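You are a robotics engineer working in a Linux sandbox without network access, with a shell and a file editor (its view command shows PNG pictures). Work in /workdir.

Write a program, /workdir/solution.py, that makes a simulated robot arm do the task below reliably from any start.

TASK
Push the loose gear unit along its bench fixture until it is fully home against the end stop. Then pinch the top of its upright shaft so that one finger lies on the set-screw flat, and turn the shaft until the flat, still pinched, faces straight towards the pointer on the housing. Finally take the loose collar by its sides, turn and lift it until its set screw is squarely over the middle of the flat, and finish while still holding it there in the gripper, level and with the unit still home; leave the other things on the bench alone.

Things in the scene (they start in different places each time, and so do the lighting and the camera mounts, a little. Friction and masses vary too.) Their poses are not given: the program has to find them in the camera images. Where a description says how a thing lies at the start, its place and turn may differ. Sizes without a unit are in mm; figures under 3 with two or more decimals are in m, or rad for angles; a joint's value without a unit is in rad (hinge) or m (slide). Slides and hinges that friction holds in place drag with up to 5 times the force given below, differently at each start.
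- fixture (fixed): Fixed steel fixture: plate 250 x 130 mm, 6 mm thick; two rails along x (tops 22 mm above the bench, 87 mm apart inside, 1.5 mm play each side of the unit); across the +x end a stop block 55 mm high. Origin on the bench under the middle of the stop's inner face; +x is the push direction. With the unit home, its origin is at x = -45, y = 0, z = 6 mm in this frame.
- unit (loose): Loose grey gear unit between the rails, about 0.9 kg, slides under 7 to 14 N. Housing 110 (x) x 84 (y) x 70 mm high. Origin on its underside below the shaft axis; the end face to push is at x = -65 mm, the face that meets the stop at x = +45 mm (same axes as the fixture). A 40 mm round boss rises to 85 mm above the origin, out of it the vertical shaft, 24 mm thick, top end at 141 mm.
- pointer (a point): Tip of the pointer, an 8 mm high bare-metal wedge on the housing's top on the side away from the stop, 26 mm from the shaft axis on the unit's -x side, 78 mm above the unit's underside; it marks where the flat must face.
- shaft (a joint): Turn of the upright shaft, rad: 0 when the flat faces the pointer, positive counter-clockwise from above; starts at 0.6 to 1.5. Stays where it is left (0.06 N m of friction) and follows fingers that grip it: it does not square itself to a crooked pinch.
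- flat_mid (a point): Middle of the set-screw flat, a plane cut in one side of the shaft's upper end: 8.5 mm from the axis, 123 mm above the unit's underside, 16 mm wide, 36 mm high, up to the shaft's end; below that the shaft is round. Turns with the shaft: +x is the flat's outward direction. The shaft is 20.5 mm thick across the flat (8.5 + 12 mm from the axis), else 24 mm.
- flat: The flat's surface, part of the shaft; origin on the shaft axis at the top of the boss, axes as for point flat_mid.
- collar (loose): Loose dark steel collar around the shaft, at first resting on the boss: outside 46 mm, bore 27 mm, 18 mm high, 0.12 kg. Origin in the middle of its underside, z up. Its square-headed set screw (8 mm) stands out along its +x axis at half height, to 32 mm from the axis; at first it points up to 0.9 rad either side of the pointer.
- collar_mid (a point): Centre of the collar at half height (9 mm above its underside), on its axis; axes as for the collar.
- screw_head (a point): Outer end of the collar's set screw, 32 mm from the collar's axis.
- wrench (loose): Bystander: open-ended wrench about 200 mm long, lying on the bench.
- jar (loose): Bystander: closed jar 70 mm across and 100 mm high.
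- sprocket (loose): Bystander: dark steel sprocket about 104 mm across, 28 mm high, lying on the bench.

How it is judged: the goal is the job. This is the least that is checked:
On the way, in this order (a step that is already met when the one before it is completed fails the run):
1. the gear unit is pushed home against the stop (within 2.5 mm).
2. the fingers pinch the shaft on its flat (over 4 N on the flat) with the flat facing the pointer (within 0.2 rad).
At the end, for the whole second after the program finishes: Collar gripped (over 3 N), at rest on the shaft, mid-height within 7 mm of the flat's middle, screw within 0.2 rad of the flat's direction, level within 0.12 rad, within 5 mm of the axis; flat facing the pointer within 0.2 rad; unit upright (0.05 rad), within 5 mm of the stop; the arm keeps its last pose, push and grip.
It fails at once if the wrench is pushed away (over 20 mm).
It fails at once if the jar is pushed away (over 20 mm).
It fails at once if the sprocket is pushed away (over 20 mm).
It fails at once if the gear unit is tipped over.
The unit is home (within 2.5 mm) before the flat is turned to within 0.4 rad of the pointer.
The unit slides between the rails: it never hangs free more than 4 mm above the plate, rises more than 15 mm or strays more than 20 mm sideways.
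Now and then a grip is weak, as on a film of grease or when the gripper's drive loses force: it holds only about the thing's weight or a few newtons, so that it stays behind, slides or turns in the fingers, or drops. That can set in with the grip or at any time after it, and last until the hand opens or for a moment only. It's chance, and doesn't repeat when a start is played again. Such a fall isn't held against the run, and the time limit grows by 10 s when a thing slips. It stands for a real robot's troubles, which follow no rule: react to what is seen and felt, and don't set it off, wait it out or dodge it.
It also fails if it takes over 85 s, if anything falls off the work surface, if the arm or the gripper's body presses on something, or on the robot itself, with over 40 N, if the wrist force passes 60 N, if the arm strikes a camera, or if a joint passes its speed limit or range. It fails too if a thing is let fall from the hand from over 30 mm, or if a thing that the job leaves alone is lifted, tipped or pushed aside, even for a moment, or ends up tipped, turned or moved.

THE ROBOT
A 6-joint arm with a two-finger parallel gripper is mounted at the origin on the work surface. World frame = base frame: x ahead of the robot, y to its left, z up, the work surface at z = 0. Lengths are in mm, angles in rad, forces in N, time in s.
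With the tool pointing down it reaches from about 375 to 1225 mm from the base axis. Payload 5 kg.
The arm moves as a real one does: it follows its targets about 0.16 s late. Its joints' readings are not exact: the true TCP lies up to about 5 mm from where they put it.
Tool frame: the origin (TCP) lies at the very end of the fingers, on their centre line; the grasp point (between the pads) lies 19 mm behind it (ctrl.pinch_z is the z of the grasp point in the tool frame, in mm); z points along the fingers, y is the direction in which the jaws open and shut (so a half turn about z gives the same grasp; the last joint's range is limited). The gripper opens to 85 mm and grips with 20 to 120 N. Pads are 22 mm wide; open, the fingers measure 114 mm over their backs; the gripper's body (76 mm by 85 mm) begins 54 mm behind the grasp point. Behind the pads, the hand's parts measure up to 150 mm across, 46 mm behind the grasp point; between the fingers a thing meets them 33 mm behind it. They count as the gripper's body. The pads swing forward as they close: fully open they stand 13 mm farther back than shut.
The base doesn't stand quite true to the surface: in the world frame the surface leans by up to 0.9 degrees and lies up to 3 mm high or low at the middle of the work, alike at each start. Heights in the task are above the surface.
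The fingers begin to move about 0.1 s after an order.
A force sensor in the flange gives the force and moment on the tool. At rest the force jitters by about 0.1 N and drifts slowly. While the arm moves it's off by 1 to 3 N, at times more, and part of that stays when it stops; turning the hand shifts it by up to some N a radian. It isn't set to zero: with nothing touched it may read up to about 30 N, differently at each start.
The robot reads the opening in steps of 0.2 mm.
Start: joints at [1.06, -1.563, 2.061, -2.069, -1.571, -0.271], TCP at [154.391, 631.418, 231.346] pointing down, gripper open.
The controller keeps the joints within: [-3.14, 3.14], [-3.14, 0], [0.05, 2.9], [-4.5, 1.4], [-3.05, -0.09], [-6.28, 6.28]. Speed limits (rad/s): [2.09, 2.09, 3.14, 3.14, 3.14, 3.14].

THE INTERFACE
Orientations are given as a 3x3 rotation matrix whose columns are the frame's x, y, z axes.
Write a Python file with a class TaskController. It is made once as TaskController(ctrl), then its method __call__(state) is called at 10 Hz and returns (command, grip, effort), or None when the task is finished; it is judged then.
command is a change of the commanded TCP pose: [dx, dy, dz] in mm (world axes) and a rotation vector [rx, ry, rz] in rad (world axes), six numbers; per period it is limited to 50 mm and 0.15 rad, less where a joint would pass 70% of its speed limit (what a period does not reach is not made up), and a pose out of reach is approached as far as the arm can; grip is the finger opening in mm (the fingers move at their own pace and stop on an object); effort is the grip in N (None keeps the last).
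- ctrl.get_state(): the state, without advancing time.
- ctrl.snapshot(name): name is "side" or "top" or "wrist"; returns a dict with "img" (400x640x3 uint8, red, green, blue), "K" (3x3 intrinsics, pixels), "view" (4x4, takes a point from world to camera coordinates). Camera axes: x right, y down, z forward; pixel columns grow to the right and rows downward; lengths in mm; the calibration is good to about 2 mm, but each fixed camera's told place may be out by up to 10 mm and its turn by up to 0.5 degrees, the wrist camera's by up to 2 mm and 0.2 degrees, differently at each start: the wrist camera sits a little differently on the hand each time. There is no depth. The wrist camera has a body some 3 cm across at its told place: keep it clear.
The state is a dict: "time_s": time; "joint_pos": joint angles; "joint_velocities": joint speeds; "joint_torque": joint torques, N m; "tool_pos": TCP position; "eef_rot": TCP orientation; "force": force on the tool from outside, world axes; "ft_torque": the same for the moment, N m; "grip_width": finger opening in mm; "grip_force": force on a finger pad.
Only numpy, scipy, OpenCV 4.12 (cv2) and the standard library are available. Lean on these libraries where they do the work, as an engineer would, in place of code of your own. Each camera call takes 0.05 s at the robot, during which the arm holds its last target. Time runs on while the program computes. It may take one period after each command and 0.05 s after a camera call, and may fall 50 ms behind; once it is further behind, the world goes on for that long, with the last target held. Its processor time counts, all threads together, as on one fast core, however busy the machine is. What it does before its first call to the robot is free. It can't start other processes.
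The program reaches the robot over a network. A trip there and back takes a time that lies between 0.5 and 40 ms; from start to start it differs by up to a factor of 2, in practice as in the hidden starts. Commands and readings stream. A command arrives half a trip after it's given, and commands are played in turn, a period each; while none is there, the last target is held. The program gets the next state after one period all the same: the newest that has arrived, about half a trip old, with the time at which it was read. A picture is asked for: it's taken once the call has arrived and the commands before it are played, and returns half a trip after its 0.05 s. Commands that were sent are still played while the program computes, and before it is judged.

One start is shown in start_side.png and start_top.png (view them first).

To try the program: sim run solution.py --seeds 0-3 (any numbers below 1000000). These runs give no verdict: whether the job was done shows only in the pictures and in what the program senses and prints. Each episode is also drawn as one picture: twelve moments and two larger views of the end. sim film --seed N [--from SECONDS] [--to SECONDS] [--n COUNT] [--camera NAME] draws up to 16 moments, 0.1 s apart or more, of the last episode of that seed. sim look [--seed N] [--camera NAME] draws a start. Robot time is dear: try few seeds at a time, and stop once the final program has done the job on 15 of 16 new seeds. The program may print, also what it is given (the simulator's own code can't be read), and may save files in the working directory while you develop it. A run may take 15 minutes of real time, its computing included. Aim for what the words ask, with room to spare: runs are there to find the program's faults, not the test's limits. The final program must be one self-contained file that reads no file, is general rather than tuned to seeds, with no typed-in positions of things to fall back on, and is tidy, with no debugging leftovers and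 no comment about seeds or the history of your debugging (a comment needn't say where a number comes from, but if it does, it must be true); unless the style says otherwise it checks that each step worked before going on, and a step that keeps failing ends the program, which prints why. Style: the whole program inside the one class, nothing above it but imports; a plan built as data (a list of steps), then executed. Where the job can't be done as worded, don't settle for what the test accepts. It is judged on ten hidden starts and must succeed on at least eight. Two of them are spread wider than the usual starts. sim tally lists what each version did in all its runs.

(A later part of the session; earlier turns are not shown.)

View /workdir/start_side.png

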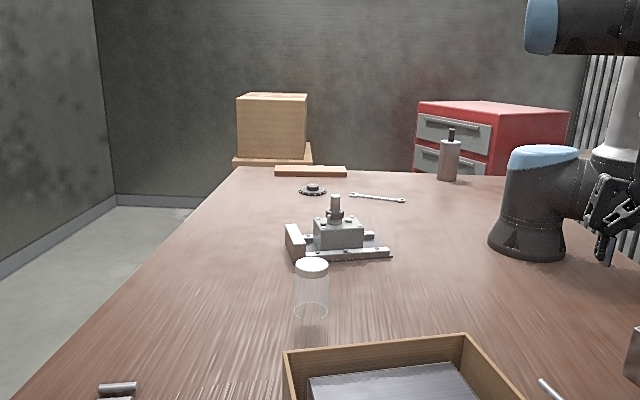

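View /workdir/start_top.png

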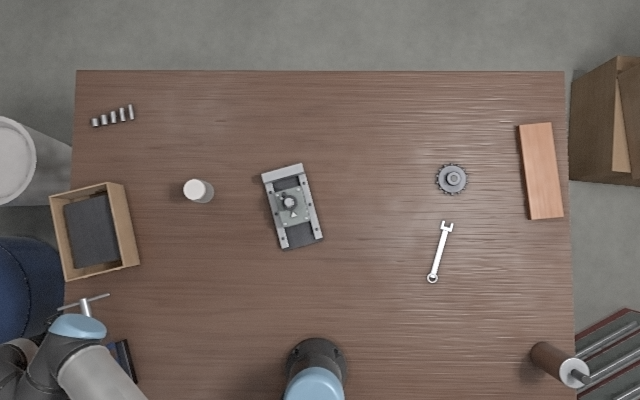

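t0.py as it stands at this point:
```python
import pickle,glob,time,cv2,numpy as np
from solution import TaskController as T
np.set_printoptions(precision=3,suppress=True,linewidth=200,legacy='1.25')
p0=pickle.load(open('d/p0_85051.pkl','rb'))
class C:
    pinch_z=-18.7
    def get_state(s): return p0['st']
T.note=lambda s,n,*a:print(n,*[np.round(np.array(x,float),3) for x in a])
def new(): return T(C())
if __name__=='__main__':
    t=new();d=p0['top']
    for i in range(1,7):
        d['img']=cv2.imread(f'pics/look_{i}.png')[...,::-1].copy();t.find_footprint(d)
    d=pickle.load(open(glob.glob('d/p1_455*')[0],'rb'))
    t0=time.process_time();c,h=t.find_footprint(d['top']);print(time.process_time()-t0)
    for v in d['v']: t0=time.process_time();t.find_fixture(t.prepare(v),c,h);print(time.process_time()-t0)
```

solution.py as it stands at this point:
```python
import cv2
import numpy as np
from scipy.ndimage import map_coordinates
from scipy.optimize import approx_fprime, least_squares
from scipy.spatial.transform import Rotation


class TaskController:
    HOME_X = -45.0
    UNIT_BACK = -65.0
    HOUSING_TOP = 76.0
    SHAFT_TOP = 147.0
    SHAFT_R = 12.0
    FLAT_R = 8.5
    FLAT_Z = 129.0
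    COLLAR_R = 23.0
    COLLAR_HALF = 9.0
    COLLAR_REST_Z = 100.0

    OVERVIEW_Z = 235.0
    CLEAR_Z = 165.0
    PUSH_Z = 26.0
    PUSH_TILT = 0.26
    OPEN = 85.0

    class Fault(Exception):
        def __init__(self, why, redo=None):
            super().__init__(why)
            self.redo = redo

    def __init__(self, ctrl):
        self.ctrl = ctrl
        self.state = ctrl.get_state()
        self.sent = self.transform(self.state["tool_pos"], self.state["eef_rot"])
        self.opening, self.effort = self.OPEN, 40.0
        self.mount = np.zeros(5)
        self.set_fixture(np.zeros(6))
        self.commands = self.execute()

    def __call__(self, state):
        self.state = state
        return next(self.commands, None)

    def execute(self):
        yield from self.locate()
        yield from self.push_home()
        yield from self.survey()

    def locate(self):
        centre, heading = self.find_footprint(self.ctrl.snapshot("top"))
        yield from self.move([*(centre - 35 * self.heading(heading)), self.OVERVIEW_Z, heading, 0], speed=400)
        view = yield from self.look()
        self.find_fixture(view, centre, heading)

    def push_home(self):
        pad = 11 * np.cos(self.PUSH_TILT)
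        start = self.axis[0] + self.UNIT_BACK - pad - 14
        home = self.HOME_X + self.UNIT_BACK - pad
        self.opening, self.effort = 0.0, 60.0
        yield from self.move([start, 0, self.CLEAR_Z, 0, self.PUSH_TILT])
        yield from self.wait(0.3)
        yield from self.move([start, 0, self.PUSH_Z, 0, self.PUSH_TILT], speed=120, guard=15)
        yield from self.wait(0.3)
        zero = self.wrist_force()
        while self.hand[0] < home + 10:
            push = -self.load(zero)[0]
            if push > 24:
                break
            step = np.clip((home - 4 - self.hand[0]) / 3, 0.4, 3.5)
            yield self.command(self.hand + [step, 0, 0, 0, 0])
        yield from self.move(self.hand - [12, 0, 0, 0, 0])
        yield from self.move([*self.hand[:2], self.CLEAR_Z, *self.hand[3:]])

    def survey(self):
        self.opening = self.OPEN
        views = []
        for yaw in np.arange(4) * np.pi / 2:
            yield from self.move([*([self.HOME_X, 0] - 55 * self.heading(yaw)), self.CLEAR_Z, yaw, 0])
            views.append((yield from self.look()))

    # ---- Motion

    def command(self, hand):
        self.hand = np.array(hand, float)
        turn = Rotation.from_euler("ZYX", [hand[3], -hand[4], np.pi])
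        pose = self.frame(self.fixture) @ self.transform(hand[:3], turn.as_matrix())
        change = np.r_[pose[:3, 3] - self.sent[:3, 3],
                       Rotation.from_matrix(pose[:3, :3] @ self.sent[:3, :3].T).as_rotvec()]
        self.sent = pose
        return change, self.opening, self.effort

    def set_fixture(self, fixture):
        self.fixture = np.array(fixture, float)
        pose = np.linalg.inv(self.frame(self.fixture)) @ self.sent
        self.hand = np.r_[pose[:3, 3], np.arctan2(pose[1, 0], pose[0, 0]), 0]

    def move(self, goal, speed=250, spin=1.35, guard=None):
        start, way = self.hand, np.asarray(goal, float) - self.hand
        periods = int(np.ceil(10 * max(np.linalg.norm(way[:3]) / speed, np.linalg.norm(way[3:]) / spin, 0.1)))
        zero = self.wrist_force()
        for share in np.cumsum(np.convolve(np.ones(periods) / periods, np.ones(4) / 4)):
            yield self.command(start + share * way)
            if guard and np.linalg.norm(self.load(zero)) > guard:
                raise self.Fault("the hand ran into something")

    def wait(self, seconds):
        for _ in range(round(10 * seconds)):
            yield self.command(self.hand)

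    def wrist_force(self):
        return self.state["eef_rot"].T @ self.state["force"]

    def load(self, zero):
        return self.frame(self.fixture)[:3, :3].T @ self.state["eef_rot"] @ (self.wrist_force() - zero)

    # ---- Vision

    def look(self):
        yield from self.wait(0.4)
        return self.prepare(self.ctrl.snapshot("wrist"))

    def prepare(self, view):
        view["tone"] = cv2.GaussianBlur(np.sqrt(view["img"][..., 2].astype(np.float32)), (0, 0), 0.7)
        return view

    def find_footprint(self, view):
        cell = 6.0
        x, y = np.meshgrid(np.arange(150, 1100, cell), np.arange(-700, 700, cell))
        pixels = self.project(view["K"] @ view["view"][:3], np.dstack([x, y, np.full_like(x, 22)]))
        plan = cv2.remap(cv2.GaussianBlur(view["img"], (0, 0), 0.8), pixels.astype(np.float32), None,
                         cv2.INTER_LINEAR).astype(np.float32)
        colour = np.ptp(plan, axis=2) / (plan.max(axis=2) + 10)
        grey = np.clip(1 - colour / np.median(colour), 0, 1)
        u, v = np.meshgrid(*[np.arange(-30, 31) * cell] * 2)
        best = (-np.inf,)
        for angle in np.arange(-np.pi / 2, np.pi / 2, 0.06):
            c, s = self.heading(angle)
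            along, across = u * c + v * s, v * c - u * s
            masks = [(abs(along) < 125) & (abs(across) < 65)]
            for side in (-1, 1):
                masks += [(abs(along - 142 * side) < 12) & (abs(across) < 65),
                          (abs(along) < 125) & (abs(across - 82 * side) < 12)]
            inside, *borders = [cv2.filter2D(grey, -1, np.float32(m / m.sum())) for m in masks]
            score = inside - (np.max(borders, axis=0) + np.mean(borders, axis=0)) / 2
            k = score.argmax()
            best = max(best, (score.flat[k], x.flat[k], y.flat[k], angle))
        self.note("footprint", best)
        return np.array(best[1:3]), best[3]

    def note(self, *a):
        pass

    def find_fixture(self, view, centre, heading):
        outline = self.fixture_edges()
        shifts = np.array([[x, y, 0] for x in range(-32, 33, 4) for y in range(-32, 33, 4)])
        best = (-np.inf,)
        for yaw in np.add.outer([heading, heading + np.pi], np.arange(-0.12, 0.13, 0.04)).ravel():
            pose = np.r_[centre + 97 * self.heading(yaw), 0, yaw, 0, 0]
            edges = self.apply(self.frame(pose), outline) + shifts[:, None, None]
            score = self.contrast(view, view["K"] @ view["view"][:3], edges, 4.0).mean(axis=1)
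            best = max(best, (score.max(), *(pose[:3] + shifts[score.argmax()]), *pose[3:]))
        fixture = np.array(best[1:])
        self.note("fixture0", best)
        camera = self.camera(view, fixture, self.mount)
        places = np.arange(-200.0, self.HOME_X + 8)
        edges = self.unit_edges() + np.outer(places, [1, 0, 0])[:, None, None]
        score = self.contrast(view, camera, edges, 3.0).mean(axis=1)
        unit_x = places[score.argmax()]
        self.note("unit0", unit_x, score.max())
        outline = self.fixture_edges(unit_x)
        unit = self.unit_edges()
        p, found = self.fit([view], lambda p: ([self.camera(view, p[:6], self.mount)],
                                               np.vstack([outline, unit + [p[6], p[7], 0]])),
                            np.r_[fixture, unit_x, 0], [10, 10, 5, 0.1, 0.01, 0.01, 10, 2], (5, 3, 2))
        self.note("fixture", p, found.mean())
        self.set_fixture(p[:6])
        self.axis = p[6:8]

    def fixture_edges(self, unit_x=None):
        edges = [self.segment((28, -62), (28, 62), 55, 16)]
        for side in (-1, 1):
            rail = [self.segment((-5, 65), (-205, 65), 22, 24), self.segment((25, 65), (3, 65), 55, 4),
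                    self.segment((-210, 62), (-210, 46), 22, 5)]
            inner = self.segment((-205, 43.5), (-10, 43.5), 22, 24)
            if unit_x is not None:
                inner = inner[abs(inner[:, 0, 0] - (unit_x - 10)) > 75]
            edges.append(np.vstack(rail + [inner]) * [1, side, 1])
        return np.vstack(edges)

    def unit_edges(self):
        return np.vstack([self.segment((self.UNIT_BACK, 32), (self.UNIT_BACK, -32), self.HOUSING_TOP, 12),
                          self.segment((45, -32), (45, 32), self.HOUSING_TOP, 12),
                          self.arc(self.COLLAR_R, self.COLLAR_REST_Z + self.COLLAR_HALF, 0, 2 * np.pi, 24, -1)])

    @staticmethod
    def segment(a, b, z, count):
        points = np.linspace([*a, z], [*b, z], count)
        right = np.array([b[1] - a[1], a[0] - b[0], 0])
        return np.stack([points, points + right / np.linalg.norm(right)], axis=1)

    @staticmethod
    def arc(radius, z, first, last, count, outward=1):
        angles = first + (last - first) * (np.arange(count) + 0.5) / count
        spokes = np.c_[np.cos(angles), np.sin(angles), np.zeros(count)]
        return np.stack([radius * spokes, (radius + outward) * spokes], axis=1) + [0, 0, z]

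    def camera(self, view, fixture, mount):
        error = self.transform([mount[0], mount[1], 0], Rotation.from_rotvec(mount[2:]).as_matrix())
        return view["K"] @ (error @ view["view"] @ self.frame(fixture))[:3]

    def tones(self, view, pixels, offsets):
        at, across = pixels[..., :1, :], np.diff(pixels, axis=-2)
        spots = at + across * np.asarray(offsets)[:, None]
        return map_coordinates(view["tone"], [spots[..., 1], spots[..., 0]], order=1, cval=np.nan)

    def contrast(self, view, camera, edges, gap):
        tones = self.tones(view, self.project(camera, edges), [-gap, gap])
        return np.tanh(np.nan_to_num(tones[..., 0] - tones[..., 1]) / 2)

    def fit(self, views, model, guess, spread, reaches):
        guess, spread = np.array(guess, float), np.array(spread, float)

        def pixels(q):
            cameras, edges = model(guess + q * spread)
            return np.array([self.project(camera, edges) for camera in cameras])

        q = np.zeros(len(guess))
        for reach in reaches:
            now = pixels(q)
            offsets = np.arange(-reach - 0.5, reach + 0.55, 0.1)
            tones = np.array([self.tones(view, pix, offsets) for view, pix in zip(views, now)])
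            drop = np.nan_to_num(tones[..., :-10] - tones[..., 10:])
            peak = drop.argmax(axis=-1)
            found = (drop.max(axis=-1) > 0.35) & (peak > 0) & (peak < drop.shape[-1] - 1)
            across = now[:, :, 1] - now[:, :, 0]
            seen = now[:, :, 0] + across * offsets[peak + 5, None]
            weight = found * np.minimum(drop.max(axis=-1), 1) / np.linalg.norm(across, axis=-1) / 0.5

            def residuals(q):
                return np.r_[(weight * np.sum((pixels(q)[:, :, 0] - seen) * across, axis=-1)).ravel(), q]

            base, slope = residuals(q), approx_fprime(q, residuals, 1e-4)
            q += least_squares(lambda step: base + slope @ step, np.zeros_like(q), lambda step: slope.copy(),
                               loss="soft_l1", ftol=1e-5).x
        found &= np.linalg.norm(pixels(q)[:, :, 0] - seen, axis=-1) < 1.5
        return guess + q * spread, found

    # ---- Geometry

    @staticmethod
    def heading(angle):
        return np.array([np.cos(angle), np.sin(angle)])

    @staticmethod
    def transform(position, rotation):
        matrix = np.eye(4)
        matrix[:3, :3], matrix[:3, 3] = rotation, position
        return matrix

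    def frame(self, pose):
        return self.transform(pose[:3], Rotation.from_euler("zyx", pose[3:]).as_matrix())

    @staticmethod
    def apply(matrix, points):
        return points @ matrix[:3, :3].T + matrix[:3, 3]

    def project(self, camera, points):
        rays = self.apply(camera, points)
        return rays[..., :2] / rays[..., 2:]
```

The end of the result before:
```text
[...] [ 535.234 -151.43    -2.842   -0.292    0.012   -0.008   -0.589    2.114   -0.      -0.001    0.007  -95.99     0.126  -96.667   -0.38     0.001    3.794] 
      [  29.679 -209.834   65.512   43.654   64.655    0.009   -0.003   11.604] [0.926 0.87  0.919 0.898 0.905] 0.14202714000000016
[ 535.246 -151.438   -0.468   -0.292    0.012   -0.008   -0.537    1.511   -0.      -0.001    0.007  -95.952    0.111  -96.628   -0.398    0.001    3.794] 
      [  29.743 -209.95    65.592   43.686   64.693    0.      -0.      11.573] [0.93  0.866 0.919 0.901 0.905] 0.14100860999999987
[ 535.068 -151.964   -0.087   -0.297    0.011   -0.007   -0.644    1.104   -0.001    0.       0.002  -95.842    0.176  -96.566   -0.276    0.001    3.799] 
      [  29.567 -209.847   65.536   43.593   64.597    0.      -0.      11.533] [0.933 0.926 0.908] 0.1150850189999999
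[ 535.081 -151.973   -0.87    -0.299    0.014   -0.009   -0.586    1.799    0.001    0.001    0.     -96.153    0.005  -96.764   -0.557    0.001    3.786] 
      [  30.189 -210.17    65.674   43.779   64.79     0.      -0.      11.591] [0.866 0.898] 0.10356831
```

```bash
cd /workdir; cat >> t1.py <<'E'
        if S is V and fr<1:
            u,v=np.meshgrid(np.arange(-20,20,.1),-np.arange(-20,20,.1));row=[]
            for w,k in list(zip(V,model(p,V)[0]))[-4:]:
                im=cv2.remap(w['img'],t.project(k,np.dstack([u+p[11],v+p[12],u*0+147])).astype(np.float32),None,cv2.INTER_CUBIC)[...,::-1].copy()
                for a in np.arange(0,6.28,.2): cv2.circle(im,(int(200+120*np.cos(a)),int(200+120*np.sin(a))),1,(0,0,255),-1)
                row.append(im)
            rows=globals().get('rows',[])+[np.hstack(row)]
cv2.imwrite('m.png',np.vstack(rows))
E
python3 t1.py >/dev/null
```

View /workdir/m.png

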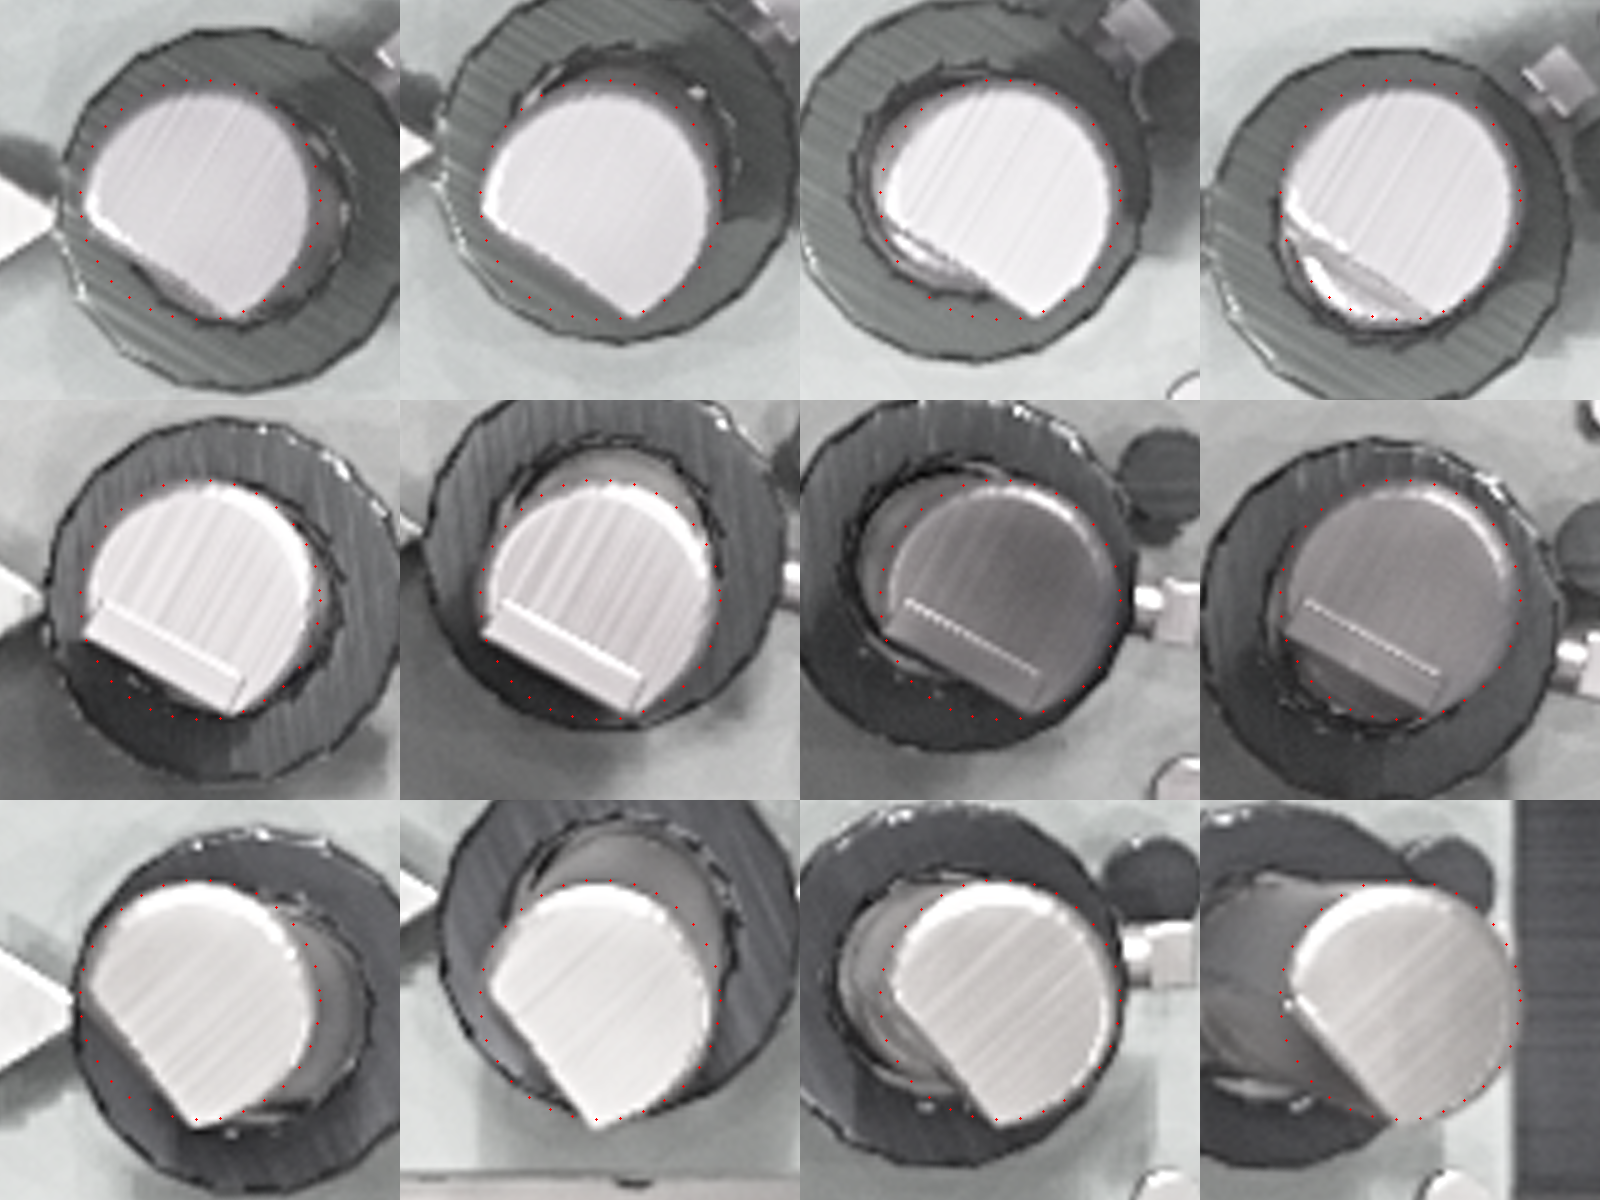

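```bash
cd /workdir; cat > solution.py <<'E'
import cv2
import numpy as np
from scipy.ndimage import map_coordinates
from scipy.optimize import approx_fprime, least_squares
from scipy.spatial.transform import Rotation


class TaskController:
    """Pushes the gear unit home, turns the flat to the pointer and holds the collar over it.

    Places and angles (mm, rad) are in the fixture's frame unless said otherwise.
    A hand pose is (x, y, z, yaw, tilt); the wrist camera is on the side the yaw points to.
    A body pose is (x, y, z, yaw, pitch, roll).
    An edge is a pair of points: one on an outline and one 1 mm further on its darker side.
    Methods that take robot time are generators, which yield one command a period.
    """

    # The parts
    HOME_X = -45.0
    UNIT_BACK = -65.0
    POINTER = np.pi
    SHAFT_TOP = 147.0
    SHAFT_R = 12.0
    FLAT_R = 8.5
    FLAT_Z = 129.0
    COLLAR_WIDTH = 46.0
    COLLAR_REST_Z = 100.0

    # Heights of the fingertips
    OVERVIEW_Z = 235.0
    CLEAR_Z = 165.0
    PUSH_Z = 28.0
    PINCH_Z = 121.0
    COLLAR_GRIP_Z = 90.0

    PUSH_TILT = 0.22
    OPEN = 85.0
    TRIES = 4

    class Fault(Exception):
        """A step did not work; redo is the step to go back to, if not the same one."""

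        def __init__(self, why, redo=None):
            super().__init__(why)
            self.redo = redo

    def __init__(self, ctrl):
        self.ctrl = ctrl
        self.state = ctrl.get_state()
        self.sent = self.transform(self.state["tool_pos"], self.state["eef_rot"])
        self.opening, self.effort = self.OPEN, 40.0
        self.fixture = self.hand = None
        self.set_fixture(np.zeros(6))
        self.mount = np.zeros(5)    # error of the wrist camera: x, y, rotation vector
        self.axis = None            # x, y of the shaft
        self.flat = None            # direction the flat faces
        self.collar = None          # x, y, z of its middle, direction of its screw
        self.sample_pose = None

        plan = [
            {"name": "find the unit", "do": self.go_to_overview, "check": self.check_found},
            {"name": "push the unit home", "do": self.push_home, "check": self.check_home},
            {"name": "turn the shaft", "do": self.turn_shaft, "check": self.check_flat,
             "recover": self.back_off},
            {"name": "take the collar", "do": self.take_collar, "check": self.check_taken,
             "recover": self.back_off},
            {"name": "place the collar", "do": self.place_collar, "check": self.check_placed,
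             "recover": self.put_collar_down},
        ]
        self.commands = self.execute(plan)

    def __call__(self, state):
        self.state = state
        return next(self.commands, None)

    def note(self, *a):
        pass

    def execute(self, plan):
        """Does and checks each step; after a fault, recovers and tries again."""
        names = [step["name"] for step in plan]
        faults = dict.fromkeys(names, 0)
        index, recover = 0, None
        while index < len(plan):
            step = plan[index]
            try:
                if recover:
                    yield from recover()
                yield from step["do"]()
                yield from step["check"]()
                index, recover = index + 1, None
            except self.Fault as fault:
                faults[step["name"]] += 1
                print(f"{self.state['time_s']:.1f} s, {step['name']}: {fault}")
                if faults[step["name"]] == self.TRIES:
                    print(f"Giving up: could not {step['name']} in {self.TRIES} tries.")
                    return
                index, recover = names.index(fault.redo or step["name"]), step.get("recover")
        print("Done: the collar is held with its screw over the flat.")

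    def require(self, condition, why, redo=None):
        if not condition:
            raise self.Fault(why, redo)

    # ---------------------------------------------------------------- steps

    def go_to_overview(self):
        """Brings the wrist camera over the fixture, as placed by the top camera."""
        self.set_fixture(np.zeros(6))
        self.footprint = self.find_footprint(self.ctrl.snapshot("top"))
        centre, yaw = self.footprint
        yield from self.move([*(centre - 35 * self.heading(yaw)), self.OVERVIEW_Z, yaw, 0], speed=400)

    def check_found(self):
        self.find_fixture((yield from self.look()), *self.footprint)

    def push_home(self):
        """Pushes low on the end face with the shut fingertips until the stop is felt."""
        reach = self.UNIT_BACK - 11 * np.cos(self.PUSH_TILT)
        start, home = self.axis[0] + reach - 14, self.HOME_X + reach
        self.opening, self.effort = 0.0, 40.0
        yield from self.rise()
        yield from self.move([start, 0, self.CLEAR_Z, 0, self.PUSH_TILT])
        yield from self.wait(0.2)
        yield from self.move([start, 0, self.PUSH_Z, 0, self.PUSH_TILT], speed=120, guard=12)
        yield from self.wait(0.2)
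        zero, pushes, stopped = self.wrist_force(), [], False
        while not stopped and self.hand[0] < home + 8:
            step = np.clip((home - 2.5 - self.hand[0]) / 3, 0.3, 3.5)
            yield self.command(self.hand + [step, 0, 0, 0, 0])
            pushes.append(-self.load(zero)[0])
            stopped = pushes[-1] > 25 or (step < 0.5 and pushes[-1] > np.median(pushes[-12:]) + 5)
        self.note("push", self.hand[0] - home, pushes[-6:])
        yield from self.move(self.hand - [12, 0, 0, 0, 0])
        yield from self.rise()
        self.require(stopped, "the stop was not felt")

    def check_home(self):
        """Looks from all round, which also shows how the camera sits on the hand."""
        yield from self.survey(np.array([-1, 0, 1, 2]) * np.pi / 2, calibrate=True)
        self.require_home(1.8)

    def require_home(self, allowed):
        gap = self.HOME_X - self.axis[0]
        self.require(gap < allowed, f"the unit is {gap:.1f} mm off the stop", "push the unit home")

    def turn_shaft(self):
        """Pinches the shaft square to its flat and carries the pinch round the shaft's axis."""
        across = self.SHAFT_R + self.FLAT_R
        yaw = self.nearest(self.flat + np.pi / 2, np.clip(self.hand[3], -1.5, 2.5), np.pi)
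        turn = self.nearest(self.POINTER - self.flat, 0)

        def pinch(turned):
            middle = self.axis - (self.SHAFT_R - self.FLAT_R) / 2 * self.heading(self.flat + turned)
            return np.r_[middle, self.PINCH_Z, yaw + turned, 0]

        yield from self.grasp(pinch(0), across, effort=60)
        self.note("pinch", self.state["grip_width"], self.state["grip_force"])
        self.require_grip(across, 1.3)
        for share in self.ramp(abs(turn) / 0.7):
            yield self.command(pinch(share * turn))
            self.require_grip(across, 1.3)
        yield from self.wait(0.6)
        self.note("turned", self.state["grip_width"], self.state["grip_force"])
        self.require_grip(across, 1.3)

    def check_flat(self):
        yield from self.back_off()
        self.require_flat(0.08)

    def require_flat(self, allowed):
        error = self.nearest(self.flat - self.POINTER, 0)
        self.require(abs(error) < allowed, f"the flat is {error:.2f} rad off the pointer", "turn the shaft")

    def take_collar(self):
        """Grips the collar with its screw midway between the fingers, under the camera."""
        self.require_flat(0.11)
        yaw = self.nearest(self.collar[3], 0)
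        yield from self.grasp([*self.collar[:2], self.COLLAR_GRIP_Z, yaw, 0], self.COLLAR_WIDTH, effort=50)

    def check_taken(self):
        self.note("collar", self.state["grip_width"], self.state["grip_force"])
        self.require_grip(self.COLLAR_WIDTH, 2.0)
        yield from self.look()

    def place_collar(self):
        """Turns the collar just clear of the boss and centred on the shaft, then lifts it."""
        yaw = self.hand[3] + self.nearest(self.POINTER - self.collar[3], 0)
        low, high = self.hand[2] + 5, self.hand[2] + self.FLAT_Z - self.collar[2]
        yield from self.move([*self.axis, low, self.hand[3], 0], speed=25, guard=25)
        yield from self.move([*self.axis, low, yaw, 0], spin=1.0, guard=25)
        yield from self.move([*self.axis, high, yaw, 0], speed=30, guard=15)

    def check_placed(self):
        yield from self.look()
        self.note("collar", self.state["grip_width"], self.state["grip_force"])

    def put_collar_down(self):
        yield from self.move([*self.hand[:2], self.COLLAR_GRIP_Z + 1, *self.hand[3:]], speed=25)
        yield from self.back_off()

    def back_off(self):
        """Lets go, rises and looks at how the unit, the flat and the collar now lie."""
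        if self.hand[2] < self.CLEAR_Z - 5:
            self.opening = min(self.state["grip_width"] + 20, self.OPEN)
            yield from self.wait(0.5)
            yield from self.rise()
        yaw = self.nearest(0, np.clip(self.hand[3], -np.pi / 2, np.pi / 2), np.pi / 2)
        yield from self.survey([yaw, 0] if yaw else [0, np.pi / 2])
        self.require_home(2.2)

    def survey(self, yaws, calibrate=False):
        self.opening = self.OPEN
        views = []
        for yaw in yaws:
            yield from self.move([*([self.HOME_X, 0] - 55 * self.heading(yaw)), self.CLEAR_Z, yaw, 0])
            views.append((yield from self.look()))
        self.measure_unit(views, calibrate)

    def grasp(self, pose, width, effort):
        """Comes down round a thing of the given width and closes on it, gently at the last."""
        self.opening, self.effort = width + 18, effort
        yield from self.move([*pose[:2], self.CLEAR_Z, *pose[3:]])
        yield from self.move(pose, speed=60, guard=12)
        for self.opening in width + np.array([6, 6, 4.5, 3, 2, 1, 0, -1, -2]):
            yield from self.wait(0.1)
        self.opening = 0.0
        yield from self.wait(0.5)

    def require_grip(self, width, allowed, redo=None):
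        opening, force = self.state["grip_width"], self.state["grip_force"]
        self.require(abs(opening - width) < allowed and force > 10,
                     f"poor grip ({opening:.1f} mm, {force:.1f} N)", redo)

    # --------------------------------------------------------------- motion

    def command(self, hand):
        """The command that takes the target to the given hand pose."""
        self.hand = np.array(hand, float)
        turn = Rotation.from_euler("ZYX", [hand[3], -hand[4], np.pi])
        pose = self.frame(self.fixture) @ self.transform(hand[:3], turn.as_matrix())
        change = np.r_[pose[:3, 3] - self.sent[:3, 3],
                       Rotation.from_matrix(pose[:3, :3] @ self.sent[:3, :3].T).as_rotvec()]
        self.sent = pose
        return change, self.opening, self.effort

    def set_fixture(self, fixture):
        """Takes a new pose of the fixture in the world and restates the upright hand in it."""
        self.fixture = np.array(fixture, float)
        pose = np.linalg.inv(self.frame(self.fixture)) @ self.sent
        yaw = self.nearest(np.arctan2(pose[1, 0], pose[0, 0]),
                           self.state["joint_pos"][0] - self.state["joint_pos"][5] - fixture[3])
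        self.hand = np.r_[pose[:3, 3], yaw, 0]

    @staticmethod
    def ramp(seconds):
        """Share of a move that is done after each period, with a soft start and end."""
        periods = max(int(np.ceil(10 * seconds)), 1)
        return np.cumsum(np.convolve(np.ones(periods) / periods, np.ones(4) / 4))

    def move(self, goal, speed=250, spin=1.35, guard=None):
        """Moves in a straight line; retreats with a fault if the force grows by guard."""
        start, way, zero = self.hand, np.asarray(goal, float) - self.hand, self.wrist_force()
        trail = [start]
        for share in self.ramp(max(np.linalg.norm(way[:3]) / speed, np.linalg.norm(way[3:]) / spin)):
            trail.append(start + share * way)
            yield self.command(trail[-1])
            if guard and np.linalg.norm(self.load(zero)) > guard:
                yield self.command([*trail[-5:][0][:3], *self.hand[3:]])
                raise self.Fault("the hand ran into something")

    def rise(self):
        if self.hand[2] < self.CLEAR_Z:
            yield from self.move([*self.hand[:2], self.CLEAR_Z, *self.hand[3:]])

    def wait(self, seconds):
        for _ in range(round(10 * seconds)):
            yield self.command(self.hand)

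    def wrist_force(self):
        """Force reading in the tool's axes, in which the sensor's offset stays nearly the same."""
        return self.state["eef_rot"].T @ self.state["force"]

    def load(self, zero):
        """Growth of the force on the tool since the reading zero."""
        return self.frame(self.fixture)[:3, :3].T @ self.state["eef_rot"] @ (self.wrist_force() - zero)

    # ------------------------------------------------------- finding things

    def look(self):
        yield from self.wait(0.4)
        return self.prepare(self.ctrl.snapshot("wrist"))

    @staticmethod
    def prepare(view):
        """Adds the tone image: the blue channel, in which bare metal stands out from the bench."""
        return dict(view, tone=cv2.GaussianBlur(np.sqrt(view["img"][..., 2].astype(np.float32)), (0, 0), 0.7))

    def find_footprint(self, view):
        """World centre and long axis of a grey patch of the plate's size with bench all round."""
        cell = 6.0
        x, y = np.meshgrid(np.arange(150, 1100, cell), np.arange(-700, 700, cell))
        pixels = self.project(view["K"] @ view["view"][:3], np.dstack([x, y, np.full_like(x, 22)]))
        bench = cv2.remap(cv2.GaussianBlur(view["img"], (0, 0), 0.8), pixels.astype(np.float32), None,
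                          cv2.INTER_LINEAR).astype(np.float32)
        colour = np.ptp(bench, axis=2) / (bench.max(axis=2) + 10)
        grey = np.clip(1 - colour / np.median(colour), 0, 1)
        u, v = np.meshgrid(*[np.arange(-30, 31) * cell] * 2)
        best = (-np.inf,)
        for yaw in np.arange(-np.pi / 2, np.pi / 2, 0.06):
            c, s = self.heading(yaw)
            along, across = u * c + v * s, v * c - u * s
            masks = [(abs(along) < 125) & (abs(across) < 65)]
            for side in (-1, 1):
                masks += [(abs(along - 142 * side) < 12) & (abs(across) < 65),
                          (abs(along) < 125) & (abs(across - 82 * side) < 12)]
            inside, *borders = [cv2.filter2D(grey, -1, np.float32(mask / mask.sum())) for mask in masks]
            score = inside - (np.max(borders, axis=0) + np.mean(borders, axis=0)) / 2
            k = score.argmax()
            best = max(best, (score.flat[k], x.flat[k], y.flat[k], yaw))
        self.note("footprint", best)
        return np.array(best[1:3]), best[3]

    def find_fixture(self, view, centre, long_axis):
        """Finds the fixture near its footprint, either way round, and the unit along it."""
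        outline, unit = self.fixture_edges(), self.housing_edges()
        shifts = np.array([[x, y, 0] for x in range(-36, 37, 4) for y in range(-36, 37, 4)])
        best = (-np.inf,)
        for yaw in np.add.outer([long_axis, long_axis - np.copysign(np.pi, long_axis)],
                                np.linspace(-0.16, 0.16, 9)).ravel():
            pose = np.r_[centre + 96 * self.heading(yaw), 0, yaw, 0, 0]
            edges = self.apply(self.frame(pose), outline) + shifts[:, None, None]
            score = self.contrast([view], [view["K"] @ view["view"][:3]], edges, 4.0)
            best = max(best, (score.max(), *(pose[:3] + shifts[score.argmax()]), *pose[3:]))
        fixture = np.array(best[1:])
        unit_x = self.find_unit([view], self.cameras([view], fixture, self.mount))
        outline = self.fixture_edges(unit_x)

        def model(p):
            return self.cameras([view], p[:6], self.mount), np.vstack([unit + [p[6], p[7], 0], outline])

        p, found = self.fit([view], model, np.r_[fixture, unit_x, 0],
                            [10, 10, 5, 0.1, 0.005, 0.005, 10, 1], (5, 3, 2))
        self.note("fixture", best[0], p, found.mean(), found[:, :len(unit)].mean())
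        self.require(min(found.mean(), found[:, :len(unit)].mean()) > 0.5, "the fixture and unit are not seen")
        self.set_fixture(p[:6])
        self.axis = p[6:8]

    def find_unit(self, views, cameras):
        places = np.arange(-200.0, self.HOME_X + 8)
        edges = self.housing_edges() + np.outer(places, [1, 0, 0])[:, None, None]
        return places[self.contrast(views, cameras, edges, 2.0).argmax()]

    def find_turn(self, views, cameras, edges, centre, gap):
        """Best score and turn of the edges about an upright axis through the centre."""
        turns = np.arange(-np.pi, np.pi, 0.025)
        turned = np.einsum("tij,npj->tnpi", Rotation.from_euler("z", turns[:, None]).as_matrix(), edges)
        score = self.contrast(views, cameras, turned + centre, gap)
        self.note("  turn", turns[score.argmax()], score.max(), score[abs(self.nearest(turns - turns[score.argmax()], 0)) > 0.4].max())
        return score.max(), turns[score.argmax()]

    def measure_unit(self, views, calibrate):
        """Measures the fixture, the shaft's axis, the flat and the resting collar from above."""
        unit_x = self.find_unit(views, self.cameras(views, self.fixture, self.mount))
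        outline = np.vstack([self.fixture_edges(unit_x), self.rail_bolt_edges()])
        marks, rim = self.mark_edges(), self.rim_edges()

        def scene(p):
            unit = self.apply(self.frame([p[11], p[12], 0, p[13], 0, 0]), marks)
            return (self.cameras(views, p[:6], p[6:11]),
                    np.vstack([outline, unit, rim + [p[14], p[15], self.COLLAR_REST_Z]]))

        spread = np.r_[5, 5, 5, 0.05, 0.02, 0.02, 1.5, 1.5, 0.002, 0.002, 0.002, 3, 2, 0.02, 3, 3]
        if not calibrate:
            spread[2:11] *= 0.01
        guess = np.r_[self.fixture, self.mount, unit_x, 0, 0, unit_x, 0]
        p, found = self.fit(views, scene, guess, spread, (4, 2.5, 1.5, 1.2))
        self.note("scene", p, found.mean(axis=1))
        self.require(found.mean() > 0.45, "the unit is not seen clearly")
        self.set_fixture(p[:6])
        self.mount, self.axis = p[6:11], p[11:13]
        cameras = self.cameras(views, self.fixture, self.mount)

        top = np.r_[self.axis, self.SHAFT_TOP]
        _, turn, depth = max((*self.find_turn(views, cameras, self.flat_edges(depth), top, 0.8), depth)
                             for depth in self.FLAT_R - np.array([0, 0.7, 1.4]))
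        (self.flat, depth), found = self.fit(
            views, lambda q: (cameras, self.apply(self.frame([*top, q[0], 0, 0]), self.flat_edges(q[1]))),
            [turn, depth], [0.3, 1], (1.2, 1.0))
        self.note("flat", self.nearest(self.flat - np.pi, 0), depth, found.mean(axis=1))
        self.require(found.mean(axis=1).max() > 0.6, "the flat is not seen clearly")

        middle, head = np.r_[p[14:16], self.COLLAR_REST_Z], self.screw_edges()
        _, turn = self.find_turn(views, cameras, head, middle, 0.9)
        (turn,), found = self.fit(
            views, lambda q: (cameras, self.apply(self.frame([*middle, q[0], 0, 0]), head)), [turn], [0.1], (1.0,))
        self.note("screw", turn, found.mean(axis=1))
        self.collar = np.r_[middle, turn]

    # -------------------------------------------------- outlines of the parts

    def fixture_edges(self, unit_x=None):
        """Tops of the stop and the rails, less what a unit at unit_x may hide."""
        inner = self.segment((-205, 43.9), (-10, 43.9), 22, 24)
        if unit_x is not None:
            inner = inner[abs(inner[:, 0, 0] - (unit_x - 10)) > 75]
        left = np.vstack([self.segment((29.3, 4), (29.3, 62), 55, 8), self.segment((25, 64.5), (3, 64.5), 55, 4),
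                          self.segment((-5, 65.3), (-205, 65.3), 22, 24),
                          self.segment((-210, 62), (-210, 46), 22, 5), inner])
        return np.vstack([left, left * [1, -1, 1]])

    def rail_bolt_edges(self):
        return np.vstack([self.circle(5, 25, 10, -1) + [x, y, 0] for x in (-30, -100, -180) for y in (-54.5, 54.5)])

    def housing_edges(self):
        """The unit's boldest edges: the ends of the housing and the rim of the resting collar."""
        return np.vstack([self.segment((self.UNIT_BACK, 32), (self.UNIT_BACK, -32), 76, 12),
                          self.segment((45, -32), (45, 32), 76, 12),
                          self.rim_edges() + [0, 0, self.COLLAR_REST_Z]])

    def mark_edges(self):
        """The unit's finer edges: cover bolts, pointer and the shaft's chamfered end."""
        return np.vstack([*[self.circle(4.7, 80.5, 10) + [x, y, 0] for x in (-55, 35) for y in (-33, 33)],
                          self.segment((-27.6, 1), (-40.4, 9), 84, 6), self.segment((-42, 8), (-42, -8), 84, 6),
                          self.segment((-40.4, -9), (-27.6, -1), 84, 6), self.circle(11.4, self.SHAFT_TOP, 32)])

    def flat_edges(self, depth):
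        """Upper edge of the flat, from the middle of the shaft's end."""
        return self.segment((depth, -6.5), (depth, 6.5), 0, 14)

    def rim_edges(self):
        """Upper rim of the collar, from its middle."""
        return self.circle(22.7, 9, 32, -1)

    def screw_edges(self):
        """Upper face of the set screw's head, from the collar's middle."""
        return np.vstack([self.segment((27, -4), (31, -4), 4, 5), self.segment((32, -3), (32, 3), 4, 6),
                          self.segment((31, 4), (27, 4), 4, 5)])

    @staticmethod
    def segment(a, b, z, count):
        """Edges along a level line from a to b that is darker on its right."""
        points = np.linspace([*a, z], [*b, z], count)
        right = np.array([b[1] - a[1], a[0] - b[0], 0])
        return np.stack([points, points + right / np.linalg.norm(right)], axis=1)

    @staticmethod
    def circle(radius, z, count, darker=1):
        """Edges round a level circle that is darker outside (1) or inside (-1)."""
        angles = np.linspace(0, 2 * np.pi, count, endpoint=False)
        spokes = np.c_[np.cos(angles), np.sin(angles), np.zeros(count)]
        return np.stack([radius * spokes, (radius + darker) * spokes], axis=1) + [0, 0, z]

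    # -------------------------------------------- matching outlines to images

    def cameras(self, views, fixture, mount):
        """Projection matrices from the fixture's frame to the pixels of wrist views."""
        error = self.transform([mount[0], mount[1], 0], Rotation.from_rotvec(mount[2:]).as_matrix())
        frame = self.frame(fixture)
        return [view["K"] @ (error @ view["view"] @ frame)[:3] for view in views]

    @staticmethod
    def tones(view, pixels, offsets):
        """Tones across projected edges, at offsets in mm towards their darker side."""
        spots = pixels[..., :1, :] + np.diff(pixels, axis=-2) * np.asarray(offsets)[:, None]
        return map_coordinates(view["tone"], [spots[..., 1], spots[..., 0]], order=1, cval=np.nan)

    def contrast(self, views, cameras, edges, gap):
        """How well each of many placements of an outline shows in the views, from -1 to 1."""
        tones = np.array([self.tones(view, self.project(camera, edges), [-gap, gap])
                          for view, camera in zip(views, cameras)])
        return np.tanh(np.nan_to_num(tones[..., 0] - tones[..., 1])).mean(axis=(0, -1))

    def fit(self, views, model, guess, spread, reaches):
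        """Fits model(parameters) -> (cameras, edges) to the steepest fall in tone near each edge.

        The guess is trusted to within spread; each pass searches one of the reaches (mm).
        Returns the parameters and, for each view, which of the edges were found.
        """
        guess, spread = np.array(guess, float), np.array(spread, float)

        def pixels(q):
            cameras, edges = model(guess + q * spread)
            return np.array([self.project(camera, edges) for camera in cameras])

        def residuals(q):
            return np.r_[(weight * np.sum((pixels(q)[:, :, 0] - seen) * across, axis=-1)).ravel(), q]

        q = np.zeros(len(guess))
        for reach in reaches:
            now = pixels(q)
            offsets = np.arange(-reach - 0.5, reach + 0.55, 0.1)
            tones = np.array([self.tones(view, edges, offsets) for view, edges in zip(views, now)])
            fall = np.nan_to_num(tones[..., :-10] - tones[..., 10:])
            peak = fall.argmax(axis=-1)
            found = (fall.max(axis=-1) > 0.3) & (peak > 0) & (peak < fall.shape[-1] - 1)
            across = now[:, :, 1] - now[:, :, 0]
            seen = now[:, :, 0] + across * offsets[peak + 5, None]
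            weight = 2 * found * np.minimum(fall.max(axis=-1), 1) / np.linalg.norm(across, axis=-1)
            base, slope = residuals(q), approx_fprime(q, residuals, 1e-4)
            q += least_squares(lambda step: base + slope @ step, np.zeros_like(q), lambda step: slope.copy(),
                               loss="soft_l1", ftol=1e-5).x
        return guess + q * spread, found & (np.linalg.norm(pixels(q)[:, :, 0] - seen, axis=-1) < 1.5)

    # ------------------------------------------------------------- geometry

    @staticmethod
    def heading(angle):
        return np.array([np.cos(angle), np.sin(angle)])

    @staticmethod
    def nearest(angle, to, period=2 * np.pi):
        """The angle plus the whole number of periods that brings it nearest to another."""
        return angle + period * np.round((to - angle) / period)

    @staticmethod
    def transform(position, rotation):
        matrix = np.eye(4)
        matrix[:3, :3], matrix[:3, 3] = rotation, position
        return matrix

    def frame(self, pose):
        return self.transform(pose[:3], Rotation.from_euler("zyx", pose[3:]).as_matrix())

    @staticmethod
    def apply(matrix, points):
        return points @ matrix[:3, :3].T + matrix[:3, 3]

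    def project(self, camera, points):
        rays = self.apply(camera, points)
        return rays[..., :2] / rays[..., 2:]
E
cat > t2.py <<'E'
from t0 import *
import sys
for f in sys.argv[1:] or sorted(glob.glob('d/r_*')):
    print(f);t=new();r=pickle.load(open(f,'rb'));V=[t.prepare(v) for v in r['snaps'][2:6]];t.fixture=V[0]['fixture']
    t0=time.process_time();t.measure_unit(V,True);print(time.process_time()-t0);t.measure_unit(V[:2],False)
E
OMP_NUM_THREADS=1 python3 t2.py && cat solution.py tail.py > dev.py && sim run dev.py --seeds 0-1
```

```text
d/r_650_-68.pkl
scene [649.031 -67.78   -2.239  -0.303   0.007   0.     -0.675  -0.696  -0.002  -0.002  -0.    -45.428  -0.42   -0.001 -45.735   0.145] [0.936 0.901 0.713 0.943]
  turn -2.117 0.732 0.396
  turn -2.267 0.846 0.539
  turn -2.167 0.947 0.413
flat 0.98 7.336 [0.857 1.    1.    1.   ]
  turn 0.733 0.965 0.226
screw 0.721 [1. 1. 1. 1.]
0.06910735000000001
scene [648.927 -67.8    -2.267  -0.303   0.007   0.     -0.678  -0.713  -0.002  -0.002  -0.    -45.452  -0.461  -0.001 -45.668   0.108] [0.943 0.897]
  turn -2.142 0.952 0.374
  turn -2.142 0.996 0.366
  turn -2.142 0.993 0.455
flat 1.01 7.472 [0.857 1.   ]
  turn 0.733 0.981 0.348
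screw 0.723 [1. 1.]
d/r_676_-19.pkl
scene [674.752 -19.904  -0.332   0.046   0.012  -0.004  -0.629  -0.481  -0.002  -0.002  -0.    -45.118  -0.465  -0.001 -45.897  -0.213] [0.954 0.915 0.72  0.933]
  turn -2.092 0.997 0.588
  turn -2.067 0.781 0.561
  turn -2.342 0.513 0.492
flat 1.058 8.913 [1. 1. 1. 1.]
  turn -0.192 0.827 0.189
screw -0.187 [1.    1.    0.938 1.   ]
0.06196289999999993
scene [674.659 -19.933  -0.386   0.046   0.012  -0.004  -0.627  -0.488  -0.002  -0.002  -0.    -45.076  -0.494  -0.001 -45.762  -0.252] [0.954 0.915]
  turn -2.092 1.0 0.661
  turn -2.067 0.789 0.593
  turn -1.792 0.497 0.458
flat 1.055 9.107 [1. 1.]
  turn -0.192 0.873 0.327
screw -0.191 [1. 1.]
seed 0: ran (58.89 s, 0.61 s of it while the program computed)
  peaks (forces smoothed over 0.04 s; joint_speed as a share of its limit): {'wrist_N': 17.91, 'joint_speed': 0.44}
  printed:
    0.0 footprint [  0.69  624.      8.     -0.371]
    3.1 fixture 0.731 [704.709 -27.661   0.36   -0.351   0.01   -0.001 -87.387   0.311] 0.973 0.929
    9.8 push 2.464 [ 3.179  3.072  2.949  3.977  7.13  11.3  ]
    18.9 scene [705.5   -28.672  -0.144  -0.35    0.01   -0.007   0.289   0.512  -0.002  -0.004  -0.001 -45.481   0.22    0.003 -45.478   0.138] [0.894 0.887 0.894 0.73 ]
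    18.9   turn 0.983 0.437 0.405
    18.9   turn -2.592 0.845 0.191
    18.9   turn -2.617 0.965 0.205
    18.9 flat 0.522 7.609 [1. 1. 1. 1.]
    18.9   turn 0.583 0.803 0.241
    18.9 screw 0.571 [0.688 1.    1.    1.   ]
    22.6 pinch 19.2 58.56
    24.3 turned 19.2 58.741
    28.3 scene [705.542 -28.598  -0.18   -0.35    0.01   -0.007   0.278   0.518  -0.002  -0.004  -0.001 -45.53    0.191   0.004 -45.468   0.112] [0.908 0.897]
    28.3   turn -3.117 0.995 0.47
    28.3   turn -3.067 0.995 0.417
    28.3   turn -3.092 0.915 0.39
    28.3 flat 0.056 8.085 [0.571 1.   ]
    28.3   turn 0.583 0.949 0.32
    28.3 screw 0.572 [1. 1.]
    32.2 collar 43.6 51.628
    32.2 s, take the collar: poor grip (43.6 mm, 51.6 N)
    36.4 scene [705.516 -28.587  -0.215  -0.35    0.01   -0.007   0.273   0.521  -0.002  -0.004  -0.001 -45.508   0.192   0.003 -44.97   -0.169] [0.897 0.908]
    36.4   turn -3.117 0.994 0.485
    36.4   turn -3.067 0.996 0.42
    36.4   turn -3.092 0.924 0.383
    36.4 flat 0.074 8.098 [1. 1.]
    36.4   turn 0.583 0.954 0.299
    36.4 screw 0.573 [1. 1.]
    40.6 collar 43.6 51.548
    40.6 s, take the collar: poor grip (43.6 mm, 51.5 N)
    44.9 scene [705.52  -28.572  -0.243  -0.349   0.01   -0.007   0.268   0.526  -0.002  -0.004  -0.001 -45.508   0.153   0.003 -44.502  -0.51 ] [0.897 0.901]
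    44.9   turn -3.117 0.994 0.472
    44.9   turn -3.067 0.996 0.422
    44.9   turn -3.092 0.925 0.378
    44.9 flat 0.061 8.05 [1. 1.]
    44.9   turn 0.583 0.957 0.28
    44.9 screw 0.577 [1. 1.]
    49.1 collar 43.6 51.007
    49.1 s, take the collar: poor grip (43.6 mm, 51.0 N)
    53.4 scene [705.523 -28.601  -0.264  -0.349   0.01   -0.007   0.261   0.528  -0.002  -0.004  -0.001 -45.504   0.17    0.004 -44.078  -0.699] [0.894 0.911]
    53.4   turn -3.117 0.993 0.47
    53.4   turn -3.067 0.996 0.424
    53.4   turn -3.092 0.92 0.377
    53.4 flat 0.051 8.049 [1. 1.]
    53.4   turn 0.583 0.958 0.254
    53.4 screw 0.577 [1. 1.]
    57.6 collar 43.6 50.099
    57.6 s, take the collar: poor grip (43.6 mm, 50.1 N)
    Giving up: could not take the collar in 4 tries.
    /workdir/d/r_706_-29.pkl
seed 1: ran (59.32 s, 0.59 s of it while the program computed)
  peaks (forces smoothed over 0.04 s; joint_speed as a share of its limit): {'wrist_N': 11.82, 'joint_speed': 0.48}
  printed:
    0.0 footprint [  0.513 474.    212.      0.349]
    2.5 fixture 0.849 [ 569.529  227.109    1.136    0.3      0.001   -0.007 -106.472   -0.623] 0.98 0.946
    9.8 push 2.925 [2.864 2.918 2.524 2.6   5.302 9.06 ]
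    19.0 scene [571.227 225.682  -0.085   0.302   0.007  -0.002  -1.866   0.058  -0.003  -0.002  -0.    -45.369  -0.763  -0.003 -45.523  -0.61 ] [0.923 0.926 0.898 0.715]
    19.0   turn -2.092 0.634 0.454
    19.0   turn -2.192 0.86 0.392
    19.0   turn -2.142 0.97 0.345
    19.0 flat 0.99 7.266 [1. 1. 1. 1.]
    19.0   turn 0.458 0.95 0.226
    19.0 screw 0.454 [1. 1. 1. 1.]
    22.4 pinch 19.2 58.711
    24.8 turned 19.2 58.995
    28.8 scene [571.208 225.68   -0.111   0.302   0.007  -0.002  -1.873   0.052  -0.003  -0.002  -0.    -45.339  -0.927  -0.001 -45.487  -0.794] [0.897 0.922]
    28.8   turn -3.092 0.959 0.377
    28.8   turn -3.092 0.989 0.393
    28.8   turn -3.117 0.929 0.426
    28.8 flat 0.073 7.994 [1. 1.]
    28.8   turn 0.458 0.988 0.285
    28.8 screw 0.458 [1. 1.]
    32.6 collar 43.6 51.283
    32.6 s, take the collar: poor grip (43.6 mm, 51.3 N)
    36.8 scene [571.182 225.617  -0.137   0.301   0.007  -0.002  -1.87    0.034  -0.003  -0.002  -0.    -45.332  -0.98   -0.001 -45.025  -1.092] [0.918 0.887]
    36.8   turn -3.117 0.942 0.392
    36.8   turn -3.117 0.989 0.386
    36.8   turn -3.117 0.939 0.409
    36.8 flat 0.052 7.842 [1. 1.]
    36.8   turn 0.458 0.989 0.269
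    36.8 screw 0.459 [1. 1.]
    41.0 collar 43.6 51.288
    41.0 s, take the collar: poor grip (43.6 mm, 51.3 N)
    45.2 scene [571.186 225.591  -0.158   0.302   0.007  -0.002  -1.868   0.019  -0.003  -0.002  -0.    -45.356  -0.917  -0.001 -44.612  -1.464] [0.908 0.894]
    45.2   turn -3.117 0.942 0.383
    45.2   turn -3.117 0.987 0.349
    45.2   turn -3.117 0.935 0.407
    45.2 flat 0.034 7.763 [1. 1.]
    45.2   turn 0.458 0.988 0.246
    45.2 screw 0.463 [1. 1.]
    49.5 collar 44.6 6.561
    49.5 s, take the collar: poor grip (44.6 mm, 6.6 N)
    53.7 scene [571.203 225.601  -0.158   0.302   0.007  -0.002  -1.868   0.006  -0.003  -0.002  -0.    -45.357  -0.921  -0.001 -44.346  -1.729] [0.926 0.897]
    53.7   turn -3.117 0.943 0.387
    53.7   turn -3.092 0.987 0.32
    53.7   turn -3.117 0.925 0.395
    53.7 flat 0.036 7.778 [1. 1.]
    53.7   turn 0.458 0.984 0.245
    53.7 screw 0.467 [1. 1.]
    58.0 collar 43.6 50.116
    58.0 s, take the collar: poor grip (43.6 mm, 50.1 N)
    Giving up: could not take the collar in 4 tries.
    /workdir/d/r_571_226.pkl
seed 0 drawn, picture: /workdir/pics/film_7_0.png
seed 1 drawn, picture: /workdir/pics/film_7_1.png
2 run
```

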